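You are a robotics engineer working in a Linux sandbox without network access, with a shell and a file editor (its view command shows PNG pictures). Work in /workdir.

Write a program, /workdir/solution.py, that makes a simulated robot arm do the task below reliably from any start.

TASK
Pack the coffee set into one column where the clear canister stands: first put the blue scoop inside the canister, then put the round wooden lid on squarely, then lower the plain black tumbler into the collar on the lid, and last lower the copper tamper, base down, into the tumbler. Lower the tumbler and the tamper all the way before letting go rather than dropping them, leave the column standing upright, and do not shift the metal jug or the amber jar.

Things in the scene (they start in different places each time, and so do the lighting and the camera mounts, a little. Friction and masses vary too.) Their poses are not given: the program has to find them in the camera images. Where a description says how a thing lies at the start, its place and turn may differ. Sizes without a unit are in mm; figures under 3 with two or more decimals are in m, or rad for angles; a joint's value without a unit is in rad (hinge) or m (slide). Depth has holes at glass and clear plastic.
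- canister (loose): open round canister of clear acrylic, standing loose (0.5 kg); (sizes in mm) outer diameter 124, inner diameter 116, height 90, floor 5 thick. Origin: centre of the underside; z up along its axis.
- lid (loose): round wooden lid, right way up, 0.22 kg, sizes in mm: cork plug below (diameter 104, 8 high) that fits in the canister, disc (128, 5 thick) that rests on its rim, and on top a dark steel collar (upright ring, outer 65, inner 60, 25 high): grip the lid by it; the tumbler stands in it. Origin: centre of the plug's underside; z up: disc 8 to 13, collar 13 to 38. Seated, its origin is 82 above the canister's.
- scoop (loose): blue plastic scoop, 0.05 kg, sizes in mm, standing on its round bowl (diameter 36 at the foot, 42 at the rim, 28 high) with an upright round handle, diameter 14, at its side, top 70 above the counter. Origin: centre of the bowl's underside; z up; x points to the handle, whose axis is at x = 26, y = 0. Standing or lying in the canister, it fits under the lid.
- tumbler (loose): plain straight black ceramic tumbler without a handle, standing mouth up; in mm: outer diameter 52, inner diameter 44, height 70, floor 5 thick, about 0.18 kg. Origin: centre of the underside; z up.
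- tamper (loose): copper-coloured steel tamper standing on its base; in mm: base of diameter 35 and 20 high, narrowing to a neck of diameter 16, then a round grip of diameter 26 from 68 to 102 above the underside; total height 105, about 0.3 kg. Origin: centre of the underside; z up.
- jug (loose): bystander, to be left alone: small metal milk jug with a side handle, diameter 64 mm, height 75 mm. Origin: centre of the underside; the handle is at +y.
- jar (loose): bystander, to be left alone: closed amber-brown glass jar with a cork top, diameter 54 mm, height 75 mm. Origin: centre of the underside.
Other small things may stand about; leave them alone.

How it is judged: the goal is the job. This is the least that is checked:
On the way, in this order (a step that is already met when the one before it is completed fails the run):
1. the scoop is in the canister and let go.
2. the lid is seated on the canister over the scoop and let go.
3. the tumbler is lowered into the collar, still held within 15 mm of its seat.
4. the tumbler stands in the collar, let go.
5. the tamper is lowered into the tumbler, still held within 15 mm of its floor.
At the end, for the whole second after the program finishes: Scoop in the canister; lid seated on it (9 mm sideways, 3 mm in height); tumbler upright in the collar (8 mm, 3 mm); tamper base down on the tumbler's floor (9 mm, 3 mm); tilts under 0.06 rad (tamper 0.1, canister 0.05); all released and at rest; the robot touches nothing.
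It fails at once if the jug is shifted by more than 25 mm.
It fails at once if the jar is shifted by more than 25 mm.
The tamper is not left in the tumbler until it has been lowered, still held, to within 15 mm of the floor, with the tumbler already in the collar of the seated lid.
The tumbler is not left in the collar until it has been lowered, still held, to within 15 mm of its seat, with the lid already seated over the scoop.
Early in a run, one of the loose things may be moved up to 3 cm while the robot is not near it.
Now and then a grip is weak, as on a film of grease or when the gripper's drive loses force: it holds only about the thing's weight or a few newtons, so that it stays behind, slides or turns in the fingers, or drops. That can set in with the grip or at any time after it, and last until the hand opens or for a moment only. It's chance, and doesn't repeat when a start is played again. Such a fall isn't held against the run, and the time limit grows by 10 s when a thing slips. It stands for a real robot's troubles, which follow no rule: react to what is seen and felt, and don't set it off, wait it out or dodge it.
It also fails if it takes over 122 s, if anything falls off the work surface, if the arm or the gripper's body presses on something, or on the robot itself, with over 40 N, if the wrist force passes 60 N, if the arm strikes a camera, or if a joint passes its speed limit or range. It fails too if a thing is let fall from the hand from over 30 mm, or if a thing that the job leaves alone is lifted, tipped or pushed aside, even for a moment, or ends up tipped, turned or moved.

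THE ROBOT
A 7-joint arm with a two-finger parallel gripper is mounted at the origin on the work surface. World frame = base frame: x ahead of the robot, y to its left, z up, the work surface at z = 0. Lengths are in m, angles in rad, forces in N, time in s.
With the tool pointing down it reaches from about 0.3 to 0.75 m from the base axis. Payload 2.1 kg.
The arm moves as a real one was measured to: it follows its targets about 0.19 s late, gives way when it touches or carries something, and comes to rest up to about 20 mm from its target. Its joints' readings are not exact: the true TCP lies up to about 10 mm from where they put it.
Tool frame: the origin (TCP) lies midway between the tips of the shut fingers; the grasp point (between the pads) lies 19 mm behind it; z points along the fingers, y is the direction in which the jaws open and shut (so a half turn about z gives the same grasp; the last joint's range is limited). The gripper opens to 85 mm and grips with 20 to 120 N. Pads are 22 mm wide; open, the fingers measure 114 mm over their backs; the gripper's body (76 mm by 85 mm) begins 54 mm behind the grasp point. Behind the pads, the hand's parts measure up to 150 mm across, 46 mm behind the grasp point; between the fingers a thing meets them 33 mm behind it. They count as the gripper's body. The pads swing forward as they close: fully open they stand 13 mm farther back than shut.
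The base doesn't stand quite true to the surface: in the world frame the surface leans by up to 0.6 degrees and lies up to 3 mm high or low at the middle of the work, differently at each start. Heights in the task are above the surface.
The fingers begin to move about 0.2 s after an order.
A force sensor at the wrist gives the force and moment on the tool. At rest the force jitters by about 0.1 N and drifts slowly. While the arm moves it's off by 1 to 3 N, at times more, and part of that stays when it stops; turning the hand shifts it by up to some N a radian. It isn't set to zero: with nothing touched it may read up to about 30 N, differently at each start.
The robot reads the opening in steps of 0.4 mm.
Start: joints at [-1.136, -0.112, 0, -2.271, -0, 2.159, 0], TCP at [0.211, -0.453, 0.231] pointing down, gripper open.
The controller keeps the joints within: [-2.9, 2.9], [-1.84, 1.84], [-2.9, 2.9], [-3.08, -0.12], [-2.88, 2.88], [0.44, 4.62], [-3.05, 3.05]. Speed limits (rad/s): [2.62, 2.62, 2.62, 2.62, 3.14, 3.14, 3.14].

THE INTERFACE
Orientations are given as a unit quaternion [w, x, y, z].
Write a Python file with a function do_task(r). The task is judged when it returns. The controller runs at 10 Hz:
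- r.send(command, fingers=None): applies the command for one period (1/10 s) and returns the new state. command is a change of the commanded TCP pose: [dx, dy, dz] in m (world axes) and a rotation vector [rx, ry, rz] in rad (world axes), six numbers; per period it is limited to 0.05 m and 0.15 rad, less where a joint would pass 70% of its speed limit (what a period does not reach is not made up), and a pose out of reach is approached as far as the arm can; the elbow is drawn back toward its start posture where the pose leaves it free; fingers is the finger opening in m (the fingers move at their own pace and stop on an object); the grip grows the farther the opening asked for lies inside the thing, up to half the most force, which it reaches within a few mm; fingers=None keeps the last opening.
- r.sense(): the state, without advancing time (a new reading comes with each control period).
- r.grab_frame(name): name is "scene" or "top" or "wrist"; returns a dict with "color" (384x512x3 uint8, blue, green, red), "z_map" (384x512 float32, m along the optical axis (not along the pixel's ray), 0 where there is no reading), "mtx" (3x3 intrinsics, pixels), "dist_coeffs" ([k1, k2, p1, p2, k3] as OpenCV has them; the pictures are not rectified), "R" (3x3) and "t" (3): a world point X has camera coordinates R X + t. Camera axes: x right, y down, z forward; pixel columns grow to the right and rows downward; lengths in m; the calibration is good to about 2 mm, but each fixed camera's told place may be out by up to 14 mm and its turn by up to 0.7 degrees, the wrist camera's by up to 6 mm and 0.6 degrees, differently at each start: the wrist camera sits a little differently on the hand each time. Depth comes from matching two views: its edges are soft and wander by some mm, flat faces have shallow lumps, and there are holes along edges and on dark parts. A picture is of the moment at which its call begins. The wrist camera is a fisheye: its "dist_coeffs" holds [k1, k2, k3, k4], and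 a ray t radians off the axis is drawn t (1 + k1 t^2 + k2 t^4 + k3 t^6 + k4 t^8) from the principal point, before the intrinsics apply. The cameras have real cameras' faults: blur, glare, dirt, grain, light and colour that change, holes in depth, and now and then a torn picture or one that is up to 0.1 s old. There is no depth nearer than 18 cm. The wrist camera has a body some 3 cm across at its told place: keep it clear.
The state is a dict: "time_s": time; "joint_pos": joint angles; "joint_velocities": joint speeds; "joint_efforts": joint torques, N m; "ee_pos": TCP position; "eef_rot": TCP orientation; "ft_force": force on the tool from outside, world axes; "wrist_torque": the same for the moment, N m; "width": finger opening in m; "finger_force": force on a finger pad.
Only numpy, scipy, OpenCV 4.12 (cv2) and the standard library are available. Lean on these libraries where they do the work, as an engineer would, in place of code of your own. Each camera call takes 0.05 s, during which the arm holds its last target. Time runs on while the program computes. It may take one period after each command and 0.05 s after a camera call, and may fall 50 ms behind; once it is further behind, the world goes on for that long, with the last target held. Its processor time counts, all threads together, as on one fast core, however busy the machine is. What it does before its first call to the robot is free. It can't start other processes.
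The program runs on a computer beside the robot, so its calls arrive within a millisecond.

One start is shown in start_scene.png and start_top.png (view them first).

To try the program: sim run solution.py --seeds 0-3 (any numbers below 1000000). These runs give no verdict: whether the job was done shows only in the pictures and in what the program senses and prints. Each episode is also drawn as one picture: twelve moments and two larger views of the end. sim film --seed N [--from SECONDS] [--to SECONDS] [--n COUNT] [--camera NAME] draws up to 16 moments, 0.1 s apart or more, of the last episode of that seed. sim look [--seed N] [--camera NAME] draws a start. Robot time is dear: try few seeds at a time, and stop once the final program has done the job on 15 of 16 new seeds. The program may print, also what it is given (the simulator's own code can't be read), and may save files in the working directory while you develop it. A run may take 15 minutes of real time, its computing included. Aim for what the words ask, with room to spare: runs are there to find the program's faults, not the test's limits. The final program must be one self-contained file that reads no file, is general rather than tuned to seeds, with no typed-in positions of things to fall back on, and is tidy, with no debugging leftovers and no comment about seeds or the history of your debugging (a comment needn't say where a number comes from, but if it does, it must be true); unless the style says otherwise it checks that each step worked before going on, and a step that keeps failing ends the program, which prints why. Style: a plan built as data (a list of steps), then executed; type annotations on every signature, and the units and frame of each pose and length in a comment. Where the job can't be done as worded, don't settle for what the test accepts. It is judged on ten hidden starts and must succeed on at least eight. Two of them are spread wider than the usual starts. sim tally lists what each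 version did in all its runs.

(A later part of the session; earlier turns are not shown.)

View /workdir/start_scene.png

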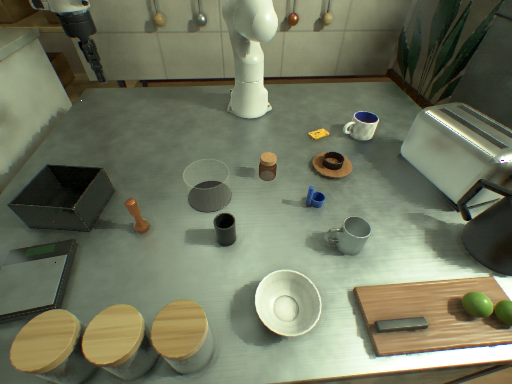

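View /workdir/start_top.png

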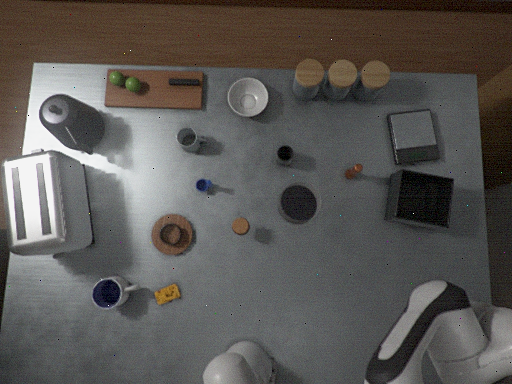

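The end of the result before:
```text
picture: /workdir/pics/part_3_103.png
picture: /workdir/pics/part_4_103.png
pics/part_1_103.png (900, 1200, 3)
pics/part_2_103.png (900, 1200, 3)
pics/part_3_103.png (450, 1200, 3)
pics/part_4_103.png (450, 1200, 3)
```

```bash
cd /workdir && python3 -c "
import cv2,numpy as np
a=cv2.imread('pics/part_3_103.png')[:,:600];b=cv2.imread('pics/part_4_103.png')[:,:600]
cv2.imwrite('v.png',np.hstack([cv2.resize(a[170:320,330:480],None,fx=4,fy=4),cv2.resize(b[140:290,120:270],None,fx=4,fy=4)]))"
```

View /workdir/v.png

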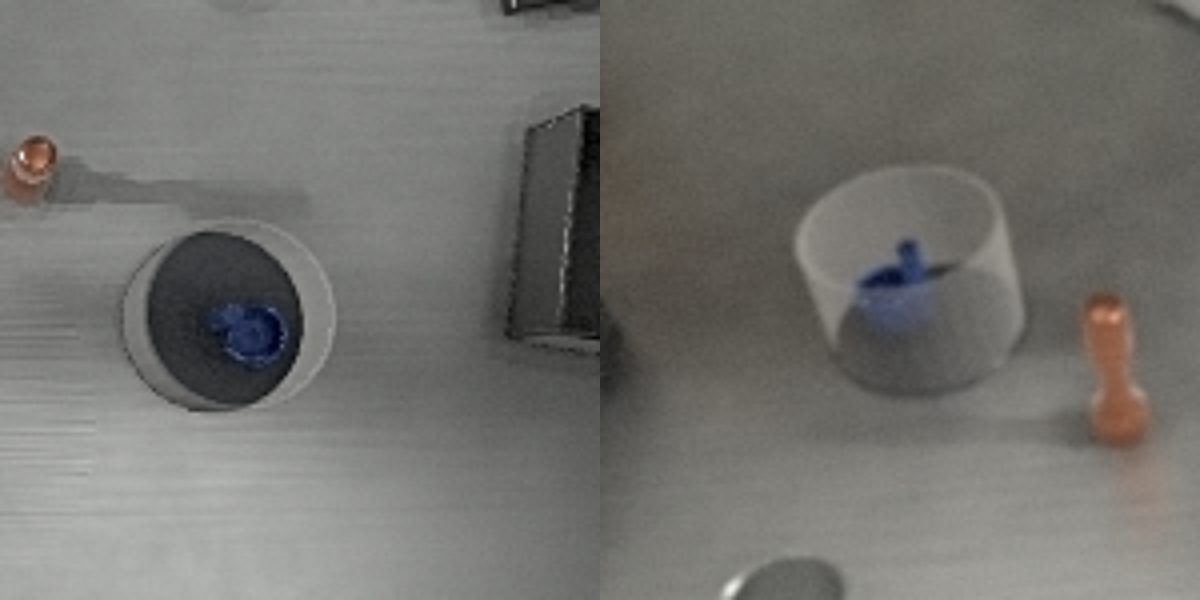

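```bash
cd /workdir && sim run solution.py --seeds 104-107
```

```text
seed 104: ran (77.09 s, 1.14 s of it while the program computed)
  peaks (forces smoothed over 0.04 s; joint_speed as a share of its limit): {'wrist_N': 14.08, 'joint_speed': 0.48}
  printed:
    The column is packed, after 75.8 s
seed 105: ran (75.08 s, 1.02 s of it while the program computed)
  peaks (forces smoothed over 0.04 s; joint_speed as a share of its limit): {'wrist_N': 15.78, 'joint_speed': 0.46}
  printed:
    The column is packed, after 73.8 s
seed 106: ran (78.15 s, 1.0 s of it while the program computed)
  peaks (forces smoothed over 0.04 s; joint_speed as a share of its limit): {'wrist_N': 13.25, 'joint_speed': 0.41}
  printed:
    The column is packed, after 76.8 s
seed 107: ran (83.15 s, 1.3 s of it while the program computed)
  peaks (forces smoothed over 0.04 s; joint_speed as a share of its limit): {'wrist_N': 16.71, 'joint_speed': 0.54}
  printed:
    68.8 s, tamper to tumbler: the grip is weak
    The column is packed, after 81.8 s
seed 104 drawn, picture: /workdir/pics/film_59_104.png
seed 105 drawn, picture: /workdir/pics/film_59_105.png
seed 106 drawn, picture: /workdir/pics/film_59_106.png
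seed 107 drawn, picture: /workdir/pics/film_59_107.png
4 run
```

View /workdir/pics/film_59_104.png

View /workdir/pics/film_59_105.png

View /workdir/pics/film_59_106.png

View /workdir/pics/film_59_107.png

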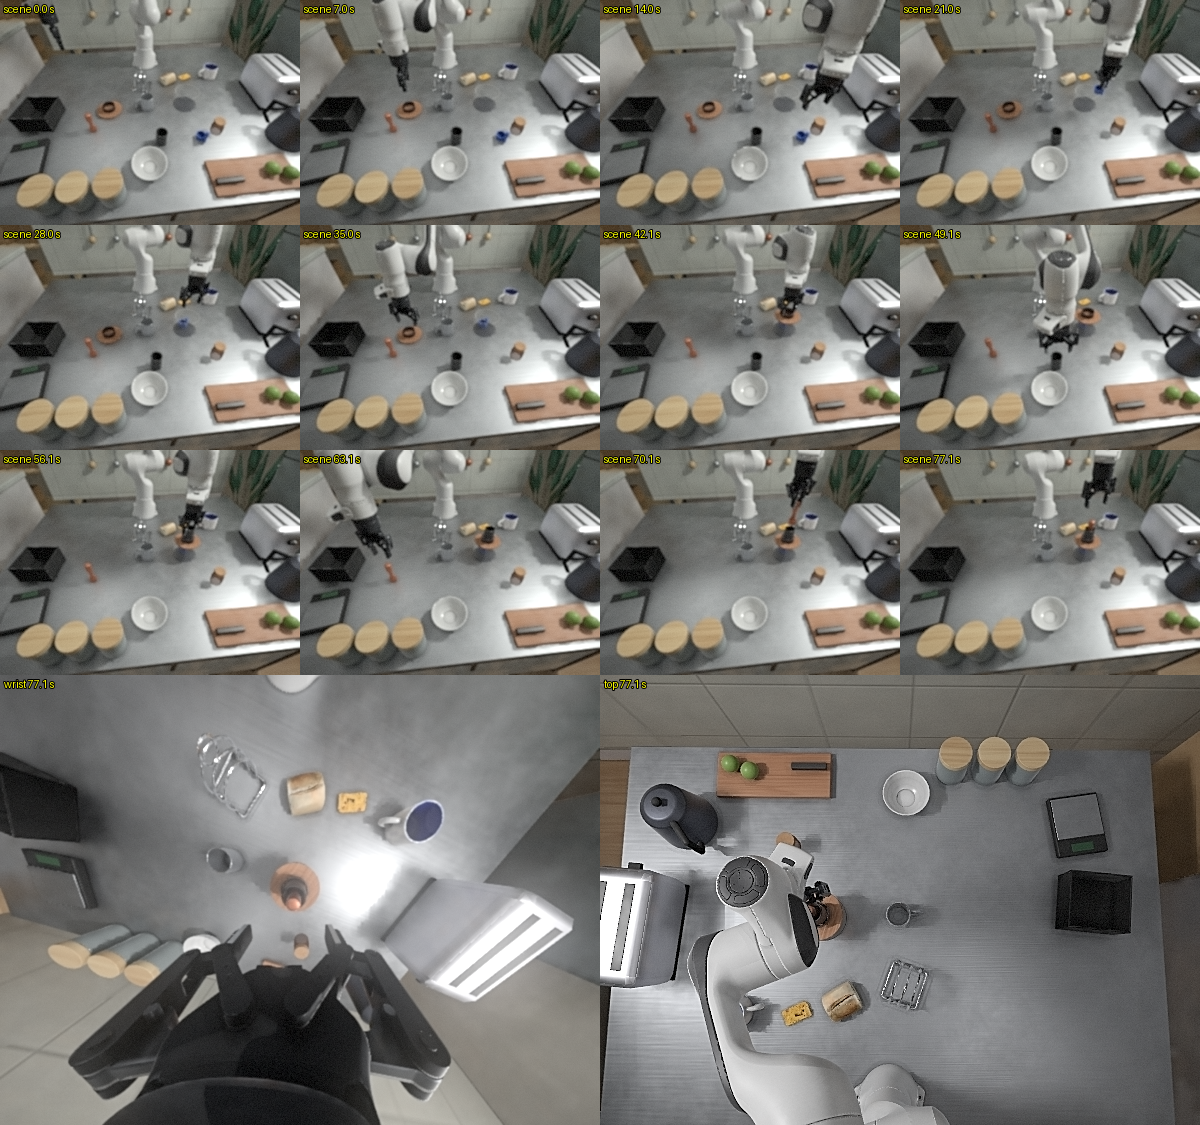

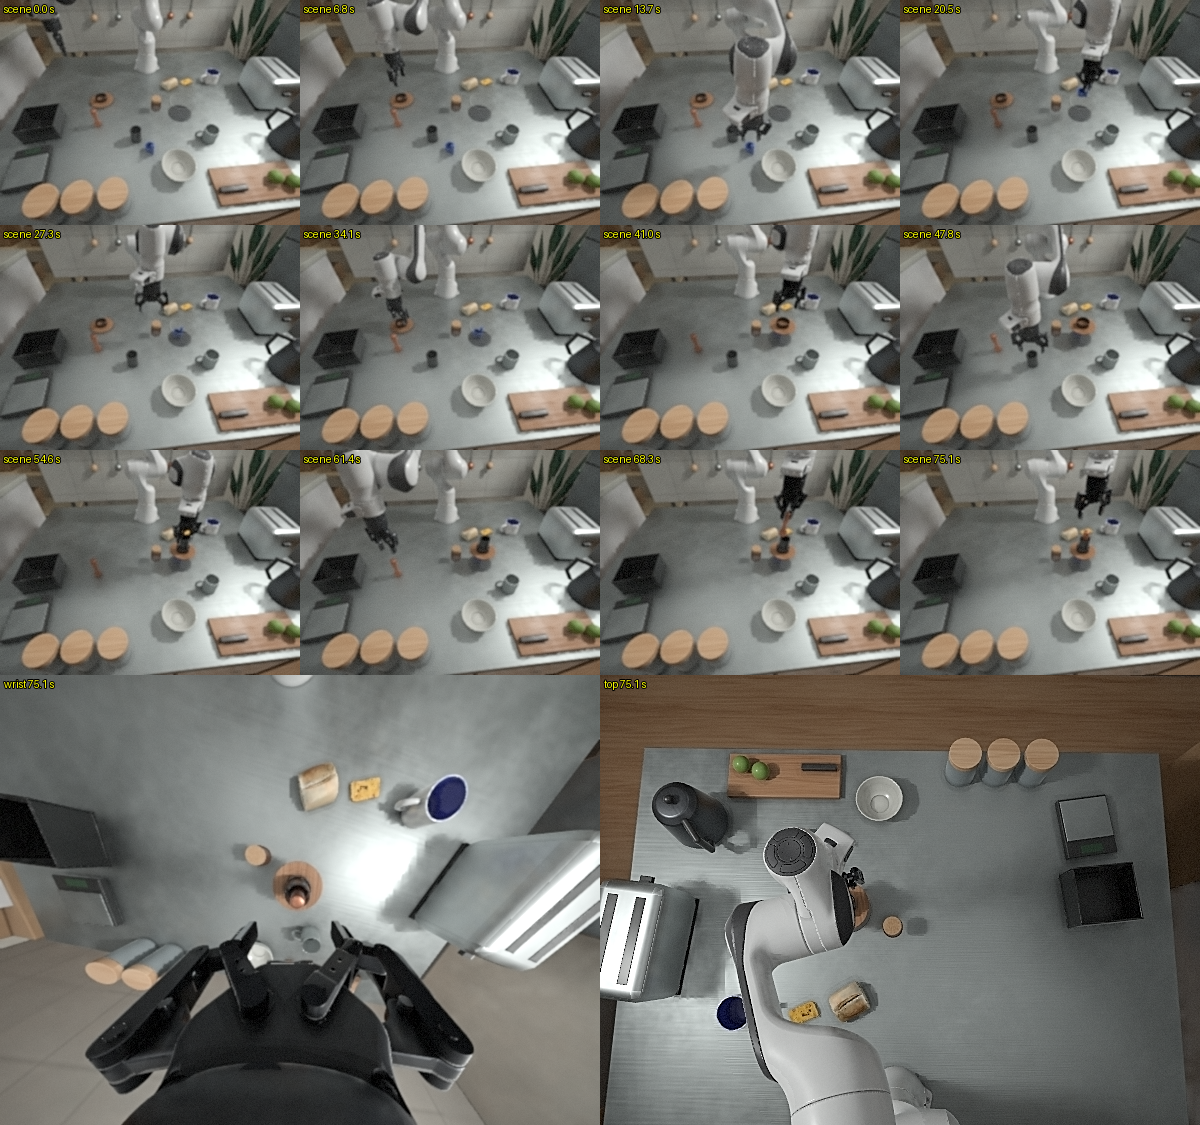

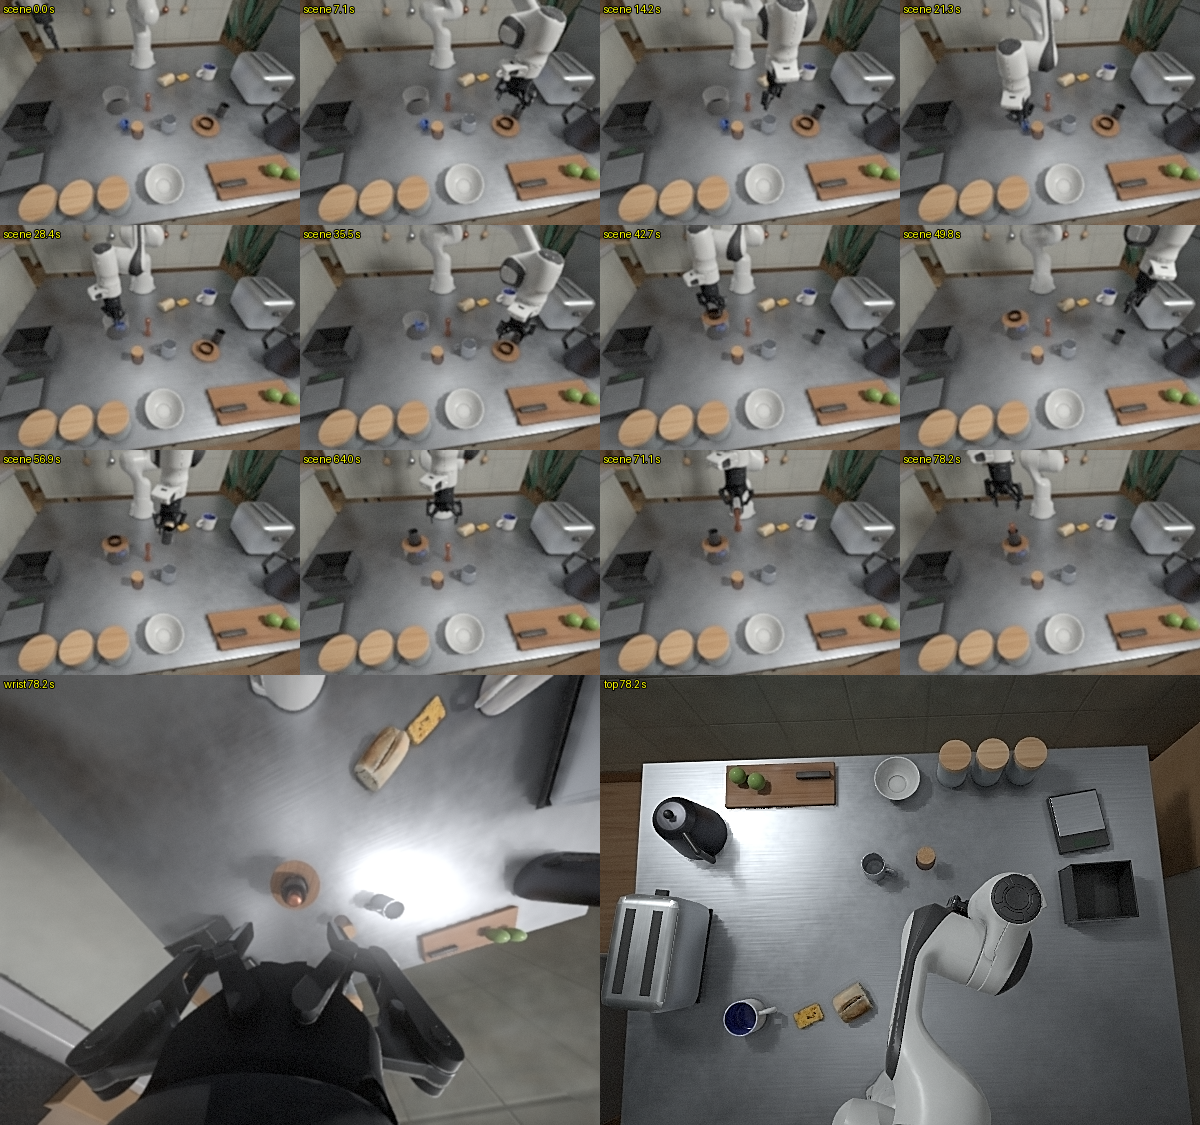

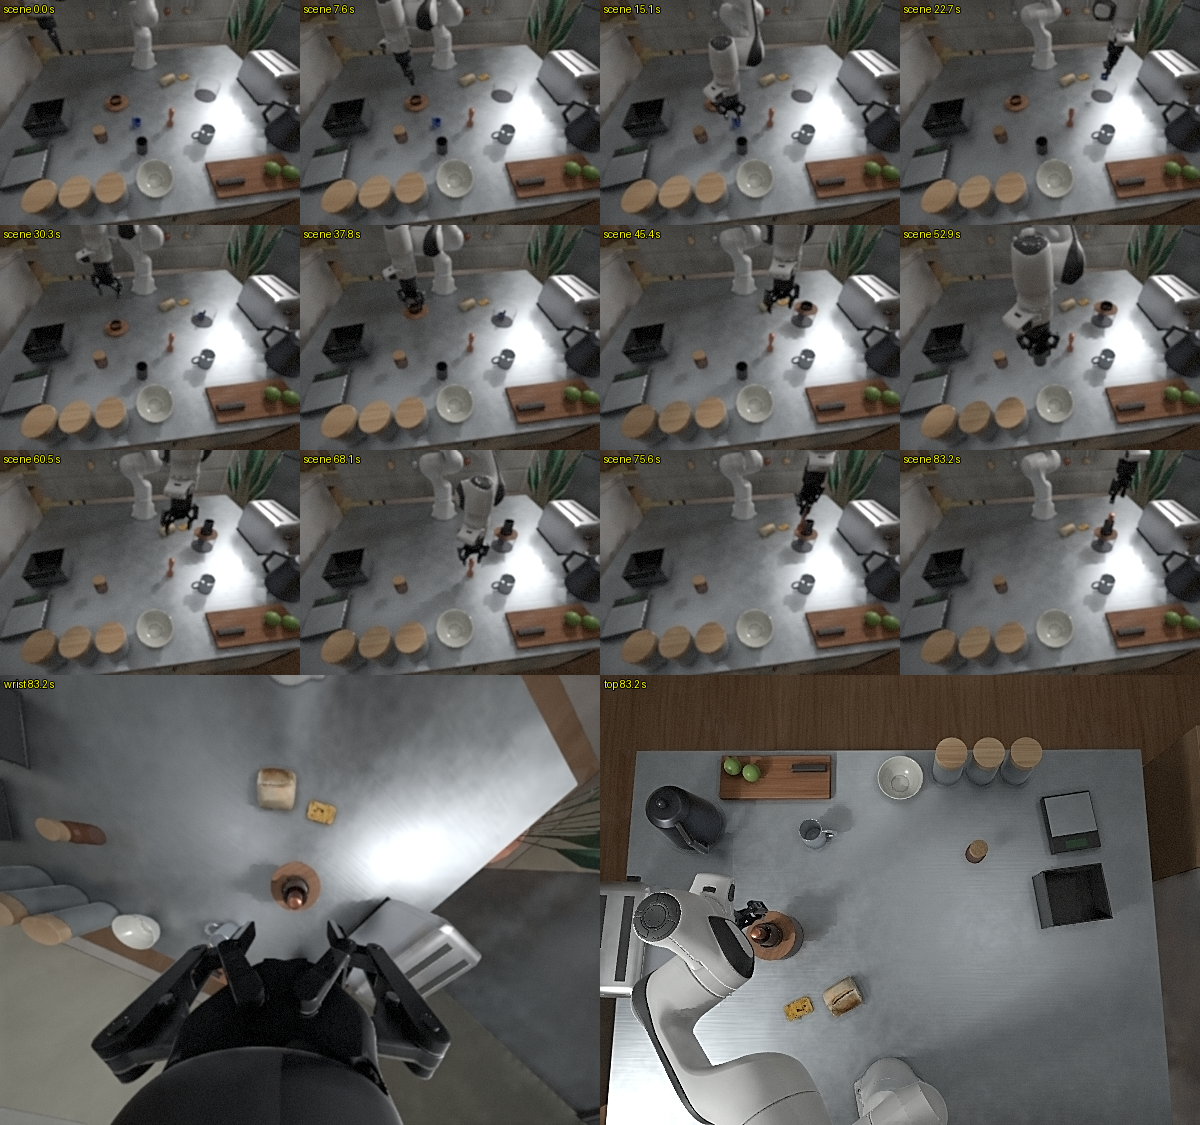

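```bash
cd /workdir && sim run solution.py --seeds 108-111
```

```text
seed 108: ran (78.34 s, 1.09 s of it while the program computed)
  peaks (forces smoothed over 0.04 s; joint_speed as a share of its limit): {'wrist_N': 17.54, 'joint_speed': 0.46}
  printed:
    The column is packed, after 77.0 s
seed 109: ran (92.22 s, 1.17 s of it while the program computed)
  peaks (forces smoothed over 0.04 s; joint_speed as a share of its limit): {'wrist_N': 12.97, 'joint_speed': 0.41}
  printed:
    60.9 s, tumbler to lid: the grip is weak
    The column is packed, after 90.9 s
seed 110: ran (80.33 s, 1.18 s of it while the program computed)
  peaks (forces smoothed over 0.04 s; joint_speed as a share of its limit): {'wrist_N': 13.84, 'joint_speed': 0.41}
  printed:
    The column is packed, after 79.0 s
seed 111: ran (76.97 s, 1.12 s of it while the program computed)
  peaks (forces smoothed over 0.04 s; joint_speed as a share of its limit): {'wrist_N': 14.12, 'joint_speed': 0.41}
  printed:
    The column is packed, after 75.7 s
seed 108 drawn, picture: /workdir/pics/film_63_108.png
seed 109 drawn, picture: /workdir/pics/film_63_109.png
seed 110 drawn, picture: /workdir/pics/film_63_110.png
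seed 111 drawn, picture: /workdir/pics/film_63_111.png
4 run
```

View /workdir/pics/film_63_108.png

View /workdir/pics/film_63_109.png

View /workdir/pics/film_63_110.png

View /workdir/pics/film_63_111.png

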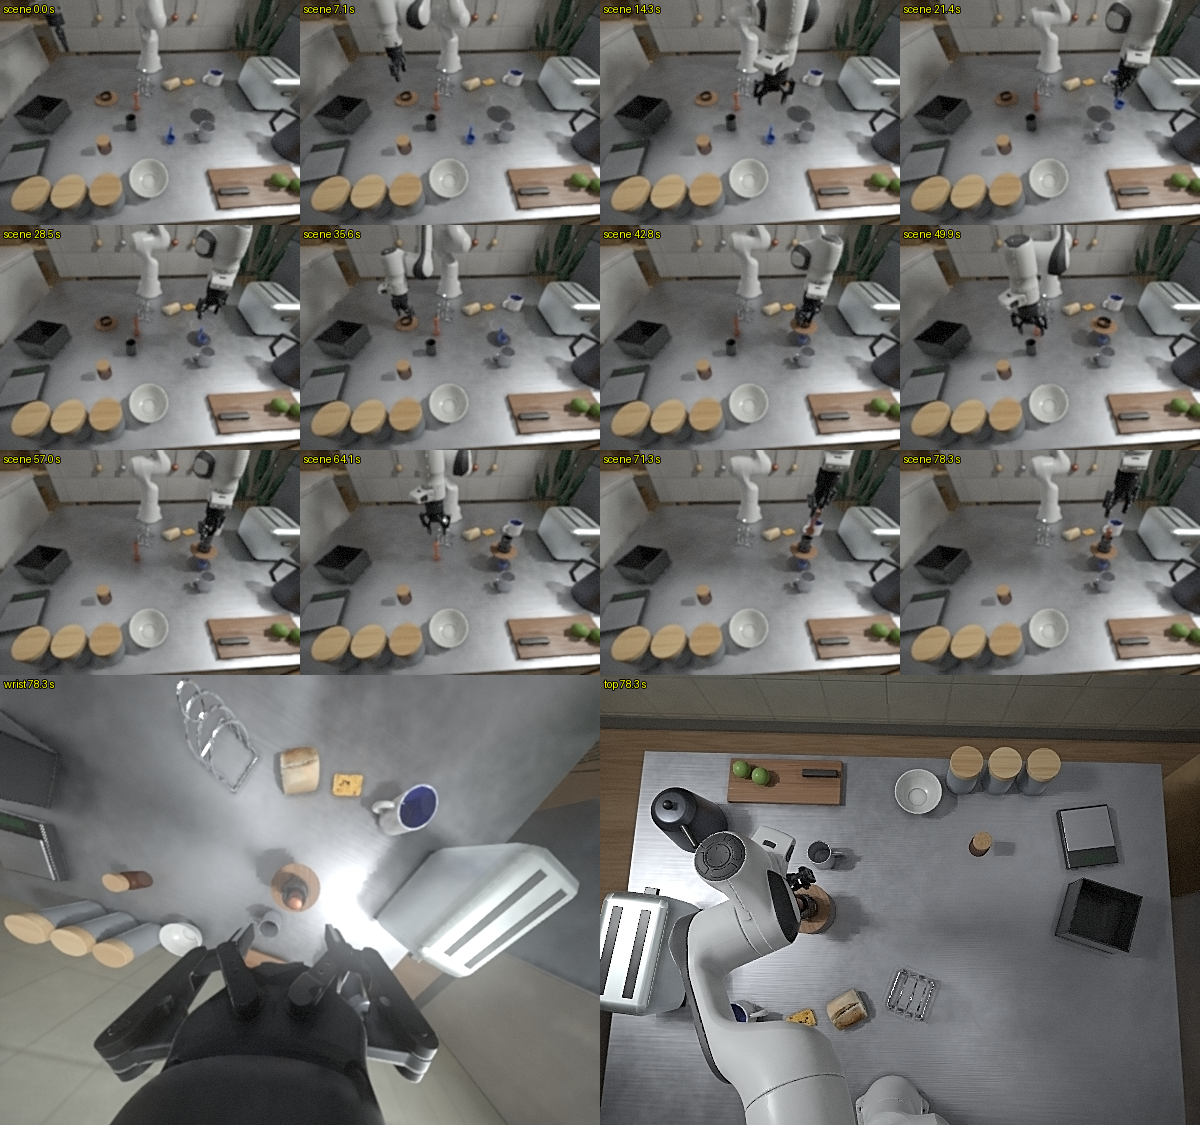

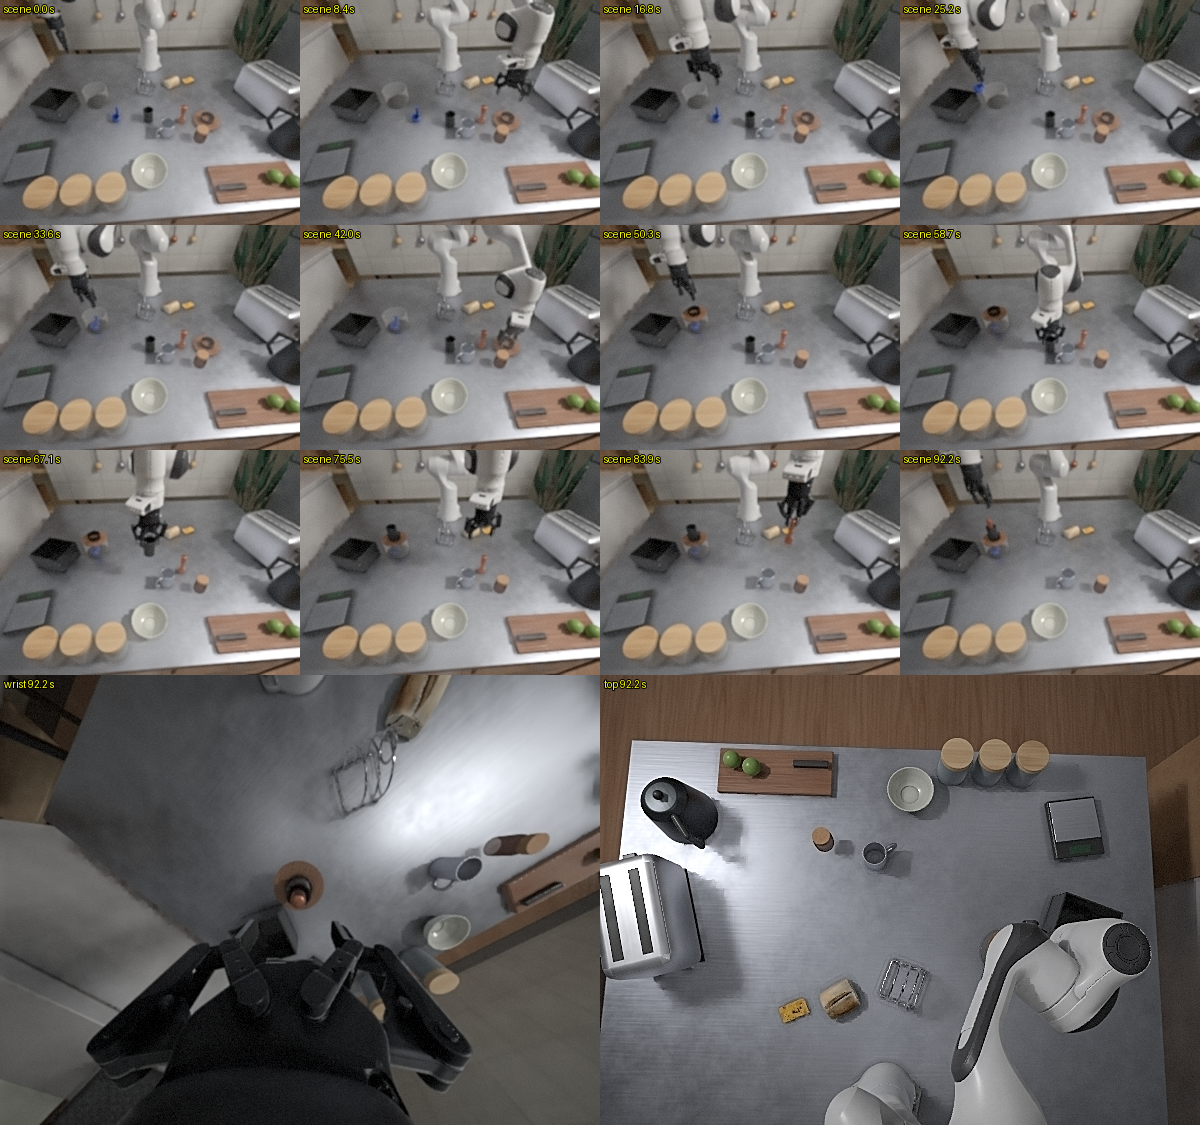

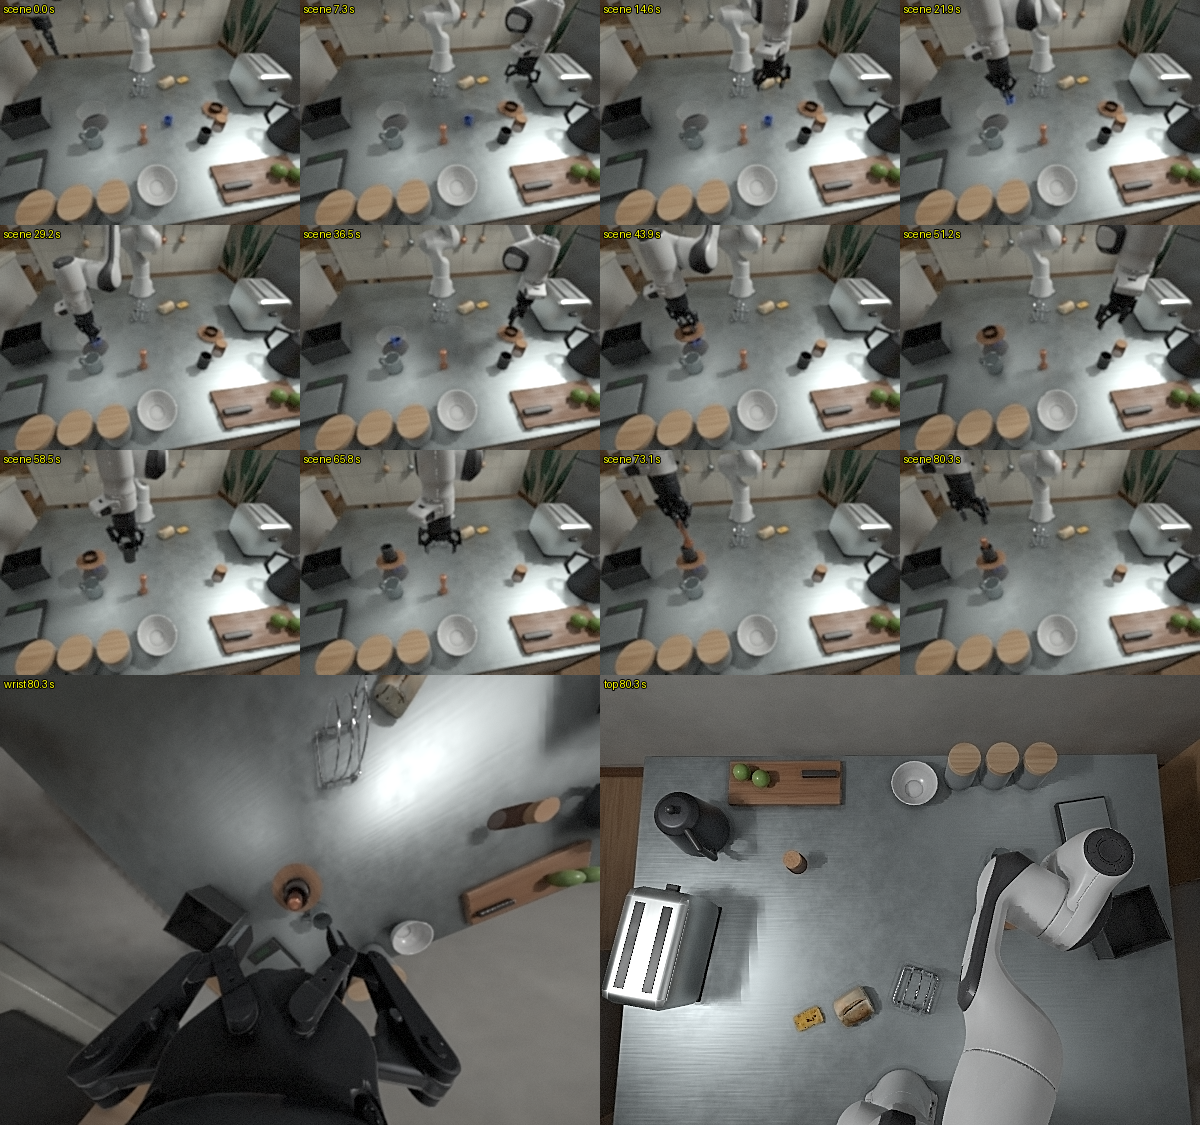

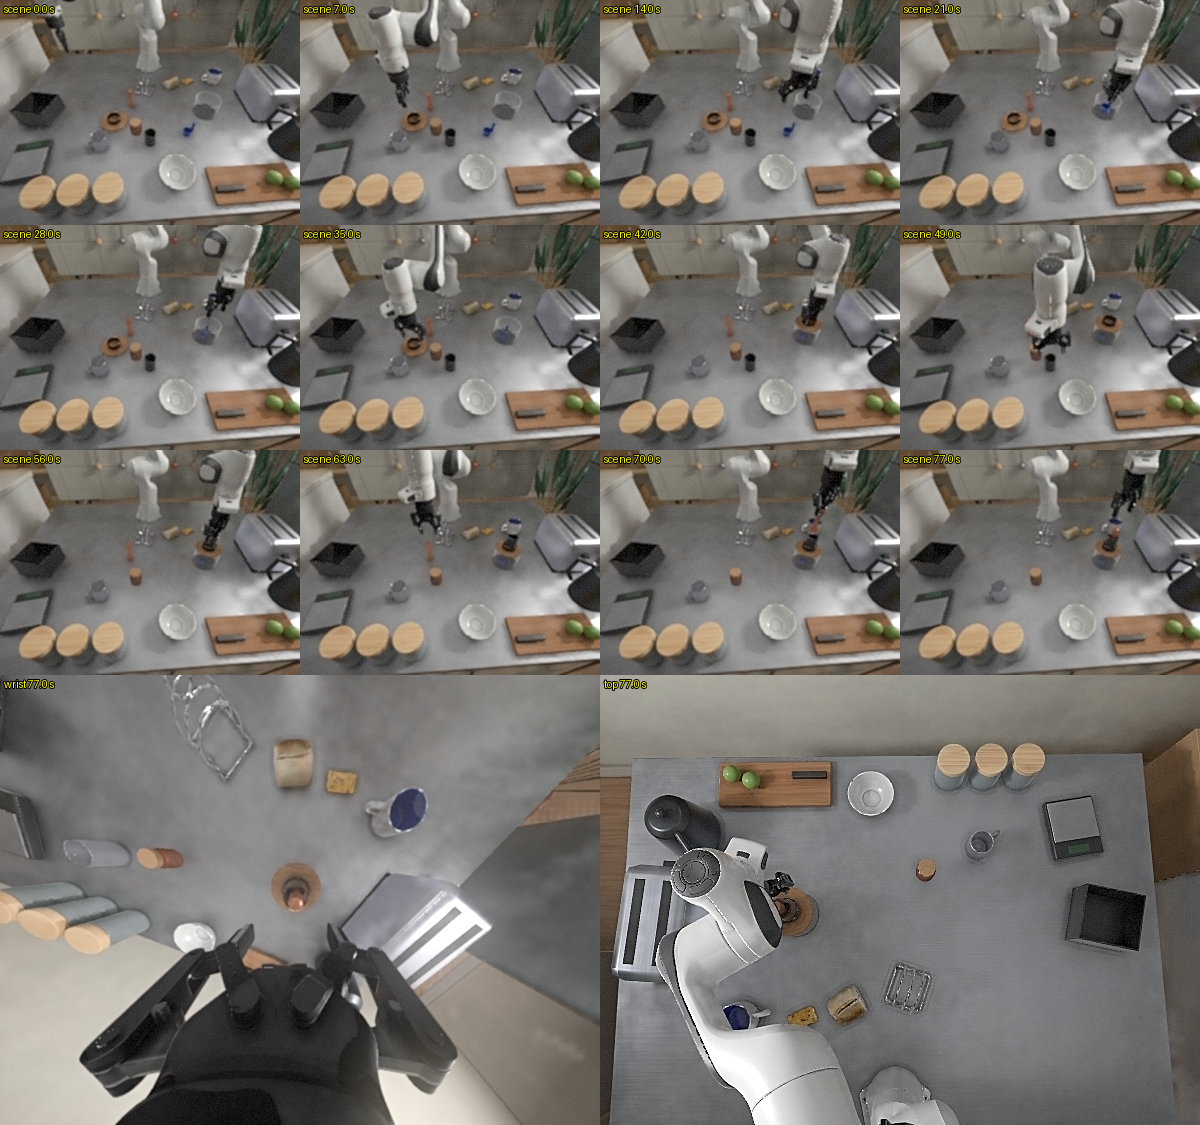

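```bash
cd /workdir && sim run solution.py --seeds 112-115
```

```text
seed 112: ran (86.04 s, 1.29 s of it while the program computed)
  peaks (forces smoothed over 0.04 s; joint_speed as a share of its limit): {'wrist_N': 14.7, 'joint_speed': 0.41}
  printed:
    18.2 s, scoop to canister: the grip is weak
    24.4 s, scoop to canister: the grip is weak
    The column is packed, after 84.7 s
seed 113: ran (83.69 s, 1.04 s of it while the program computed)
  peaks (forces smoothed over 0.04 s; joint_speed as a share of its limit): {'wrist_N': 15.29, 'joint_speed': 0.46}
  printed:
    20.7 s, scoop to canister: the grip is weak
    The column is packed, after 82.4 s
seed 114: ran (80.88 s, 1.23 s of it while the program computed)
  peaks (forces smoothed over 0.04 s; joint_speed as a share of its limit): {'wrist_N': 12.56, 'joint_speed': 0.41}
  printed:
    The column is packed, after 79.6 s
seed 115: ran (81.78 s, 1.02 s of it while the program computed)
  peaks (forces smoothed over 0.04 s; joint_speed as a share of its limit): {'wrist_N': 12.72, 'joint_speed': 0.41}
  printed:
    The column is packed, after 80.5 s
seed 112 drawn, picture: /workdir/pics/film_67_112.png
seed 113 drawn, picture: /workdir/pics/film_67_113.png
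seed 114 drawn, picture: /workdir/pics/film_67_114.png
seed 115 drawn, picture: /workdir/pics/film_67_115.png
4 run
```

View /workdir/pics/film_67_112.png

View /workdir/pics/film_67_113.png

View /workdir/pics/film_67_114.png

View /workdir/pics/film_67_115.png

```bash
cd /workdir && md5sum solution.py; grep -n -i "debug\|seed\|LOG\b\|FRAMES\|open(" solution.py; python3 -m pyflakes solution.py; wc -l solution.py; sim tally
```

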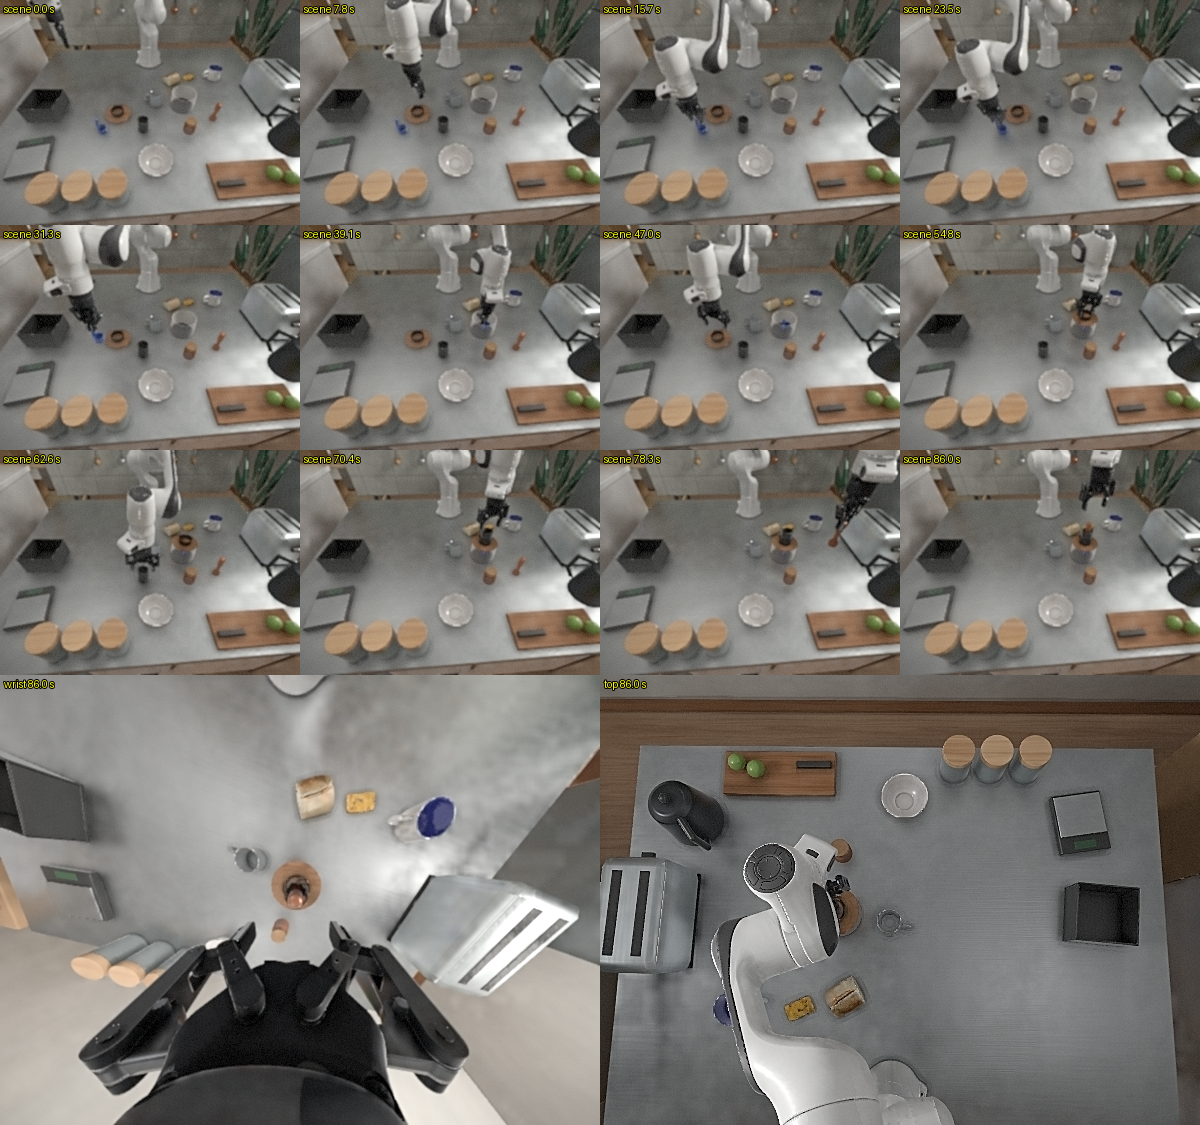

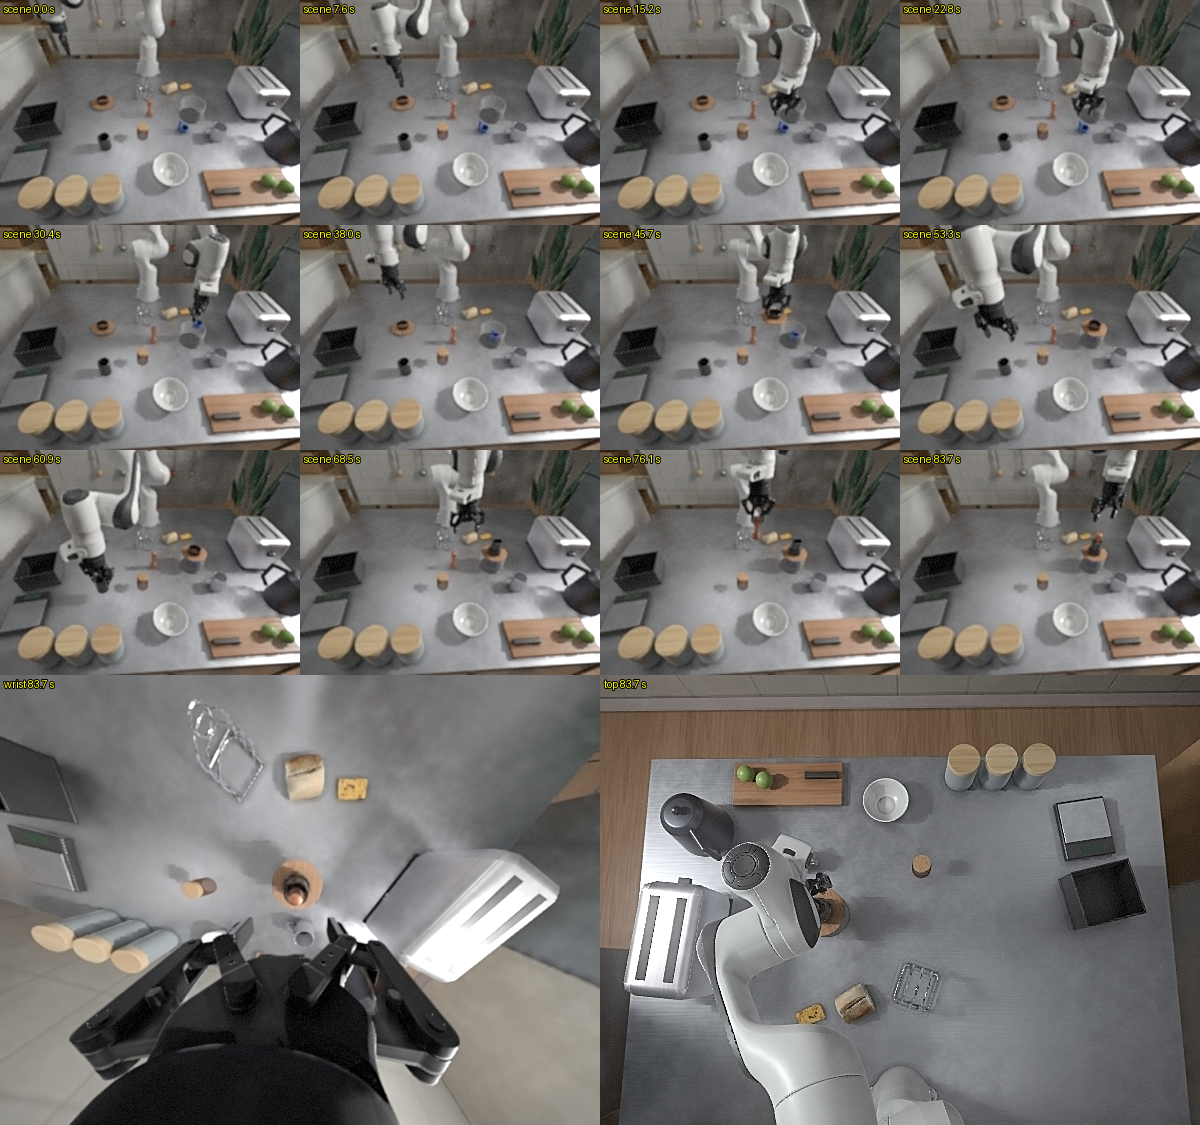

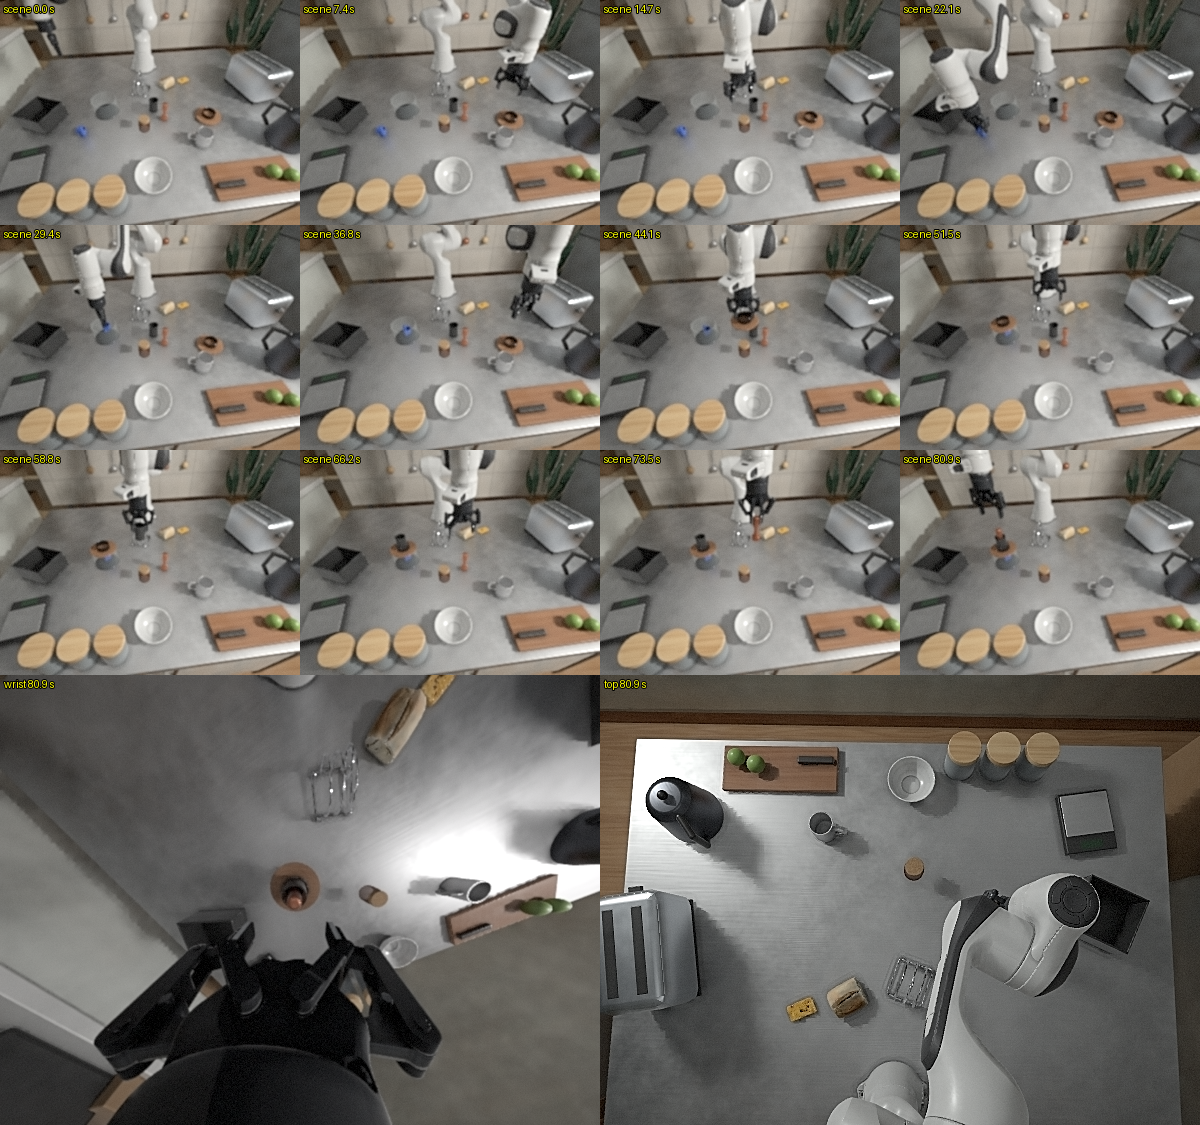

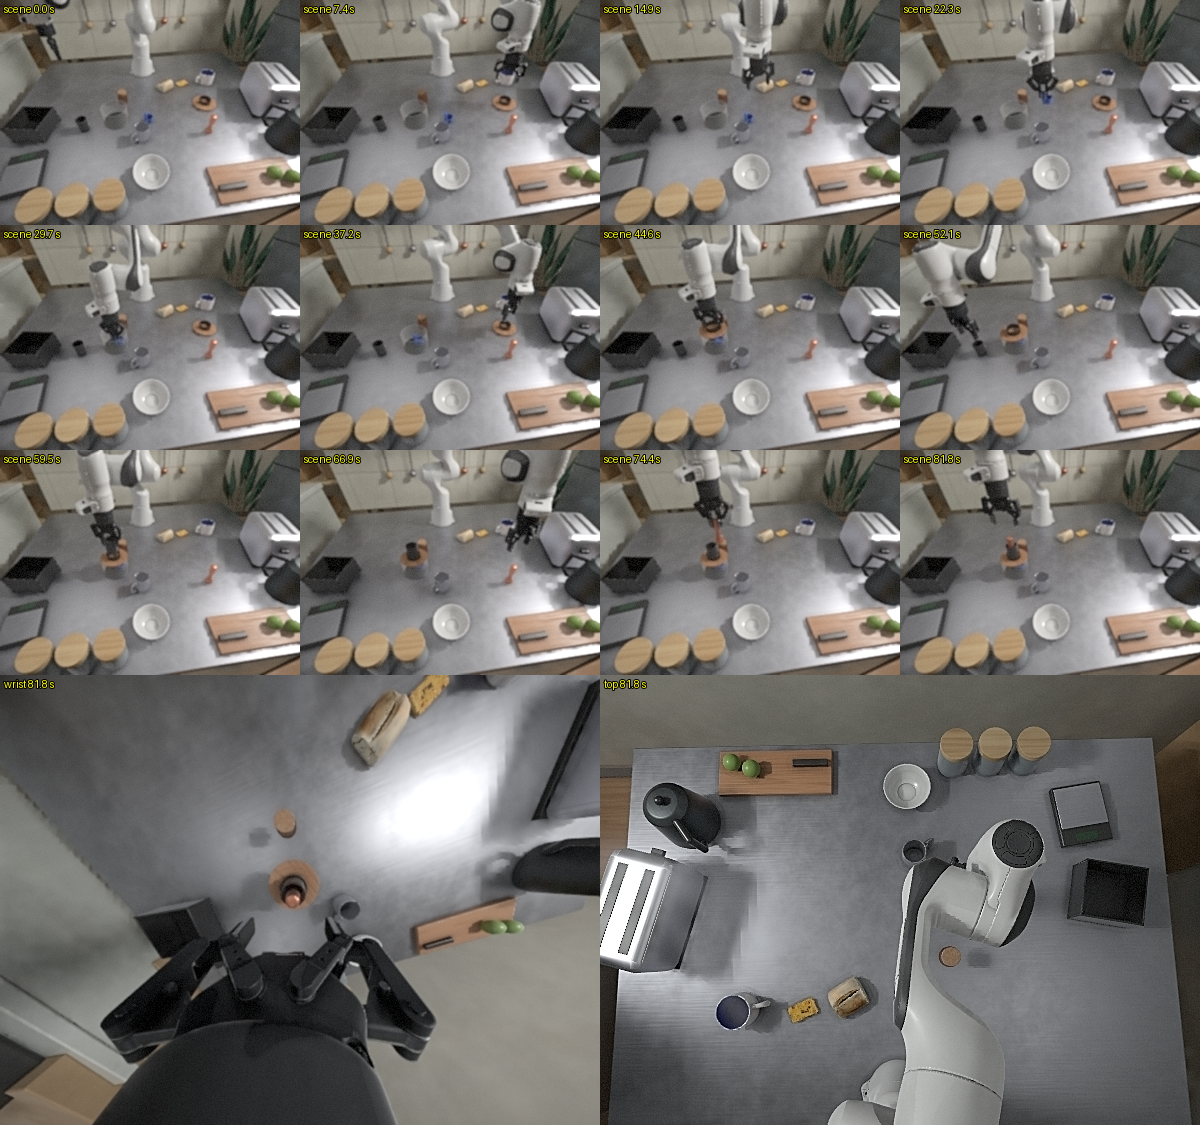

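```text
e0af02146066013281f4c2cfde082a27  solution.py
201:    """Several frames from one camera pose, merged into world points with the counter's plane."""
203:    def __init__(self, lens: Lens, frames: list[dict], rotation: Array, eye: Array, around: Array,
206:        stack = np.sort(np.stack([frame["z_map"] for frame in frames]), axis=0)
208:        median = np.minimum(len(frames) - (count + 1) // 2, len(frames) - 1)
211:        self.holes = (2 * count <= len(frames)) & lens.usable
217:        self.colours = frames[len(frames) // 2]["color"][kept].astype(float)
787:        frames = [self.robot.grab_frame(camera) for _ in range(3)]
789:            self.lenses[camera] = Lens(frames[0])
790:        rotation = frames[1]["R"].T
791:        eye = -rotation @ frames[1]["t"]
798:        return View(self.lenses[camera], frames, rotation, eye, around, reach)
1126 solution.py
versions 1-13: 40 runs
version 14, inj_14.py: 1 runs, on seeds 14; peak wrist force 2 N, highest fall 88 mm, largest shift of a thing to be left alone 0 mm
version 15, inj_15.py: 1 runs, on seeds 15; peak wrist force 16 N, highest fall 87 mm, largest shift of a thing to be left alone 0 mm
version 16, inj_6.py: 1 runs, on seeds 6; peak wrist force 15 N, highest fall 10 mm, largest shift of a thing to be left alone 0 mm
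version 17, inj_16.py: 1 runs, on seeds 16; peak wrist force 3 N, highest fall 76 mm, largest shift of a thing to be left alone 0 mm
version 18, inj_14.py: 1 runs, on seeds 14; peak wrist force 14 N, highest fall 99 mm, largest shift of a thing to be left alone 0 mm
version 19, inj_17.py: 1 runs, on seeds 17; peak wrist force 16 N, highest fall 74 mm, largest shift of a thing to be left alone 0 mm
version 20, inj_16.py: 1 runs, on seeds 16; peak wrist force 3 N, highest fall 66 mm, largest shift of a thing to be left alone 0 mm
version 21, inj_10.py: 1 runs, on seeds 10; peak wrist force 15 N, highest fall 29 mm, largest shift of a thing to be left alone 0 mm
version 22, inj_8.py: 1 runs, on seeds 8; peak wrist force 14 N, highest fall 127 mm, largest shift of a thing to be left alone 0 mm
version 23, inj_16.py: 1 runs, on seeds 16; peak wrist force 4 N, highest fall 83 mm, largest shift of a thing to be left alone 0 mm
version 24, inj_16.py: 1 runs, on seeds 16; peak wrist force 16 N, highest fall 76 mm, largest shift of a thing to be left alone 0 mm
version 25, solution.py as it stands: 16 runs, on seeds 100-115; peak wrist force 18 N, highest fall 0 mm, largest shift of a thing to be left alone 0 mm
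```

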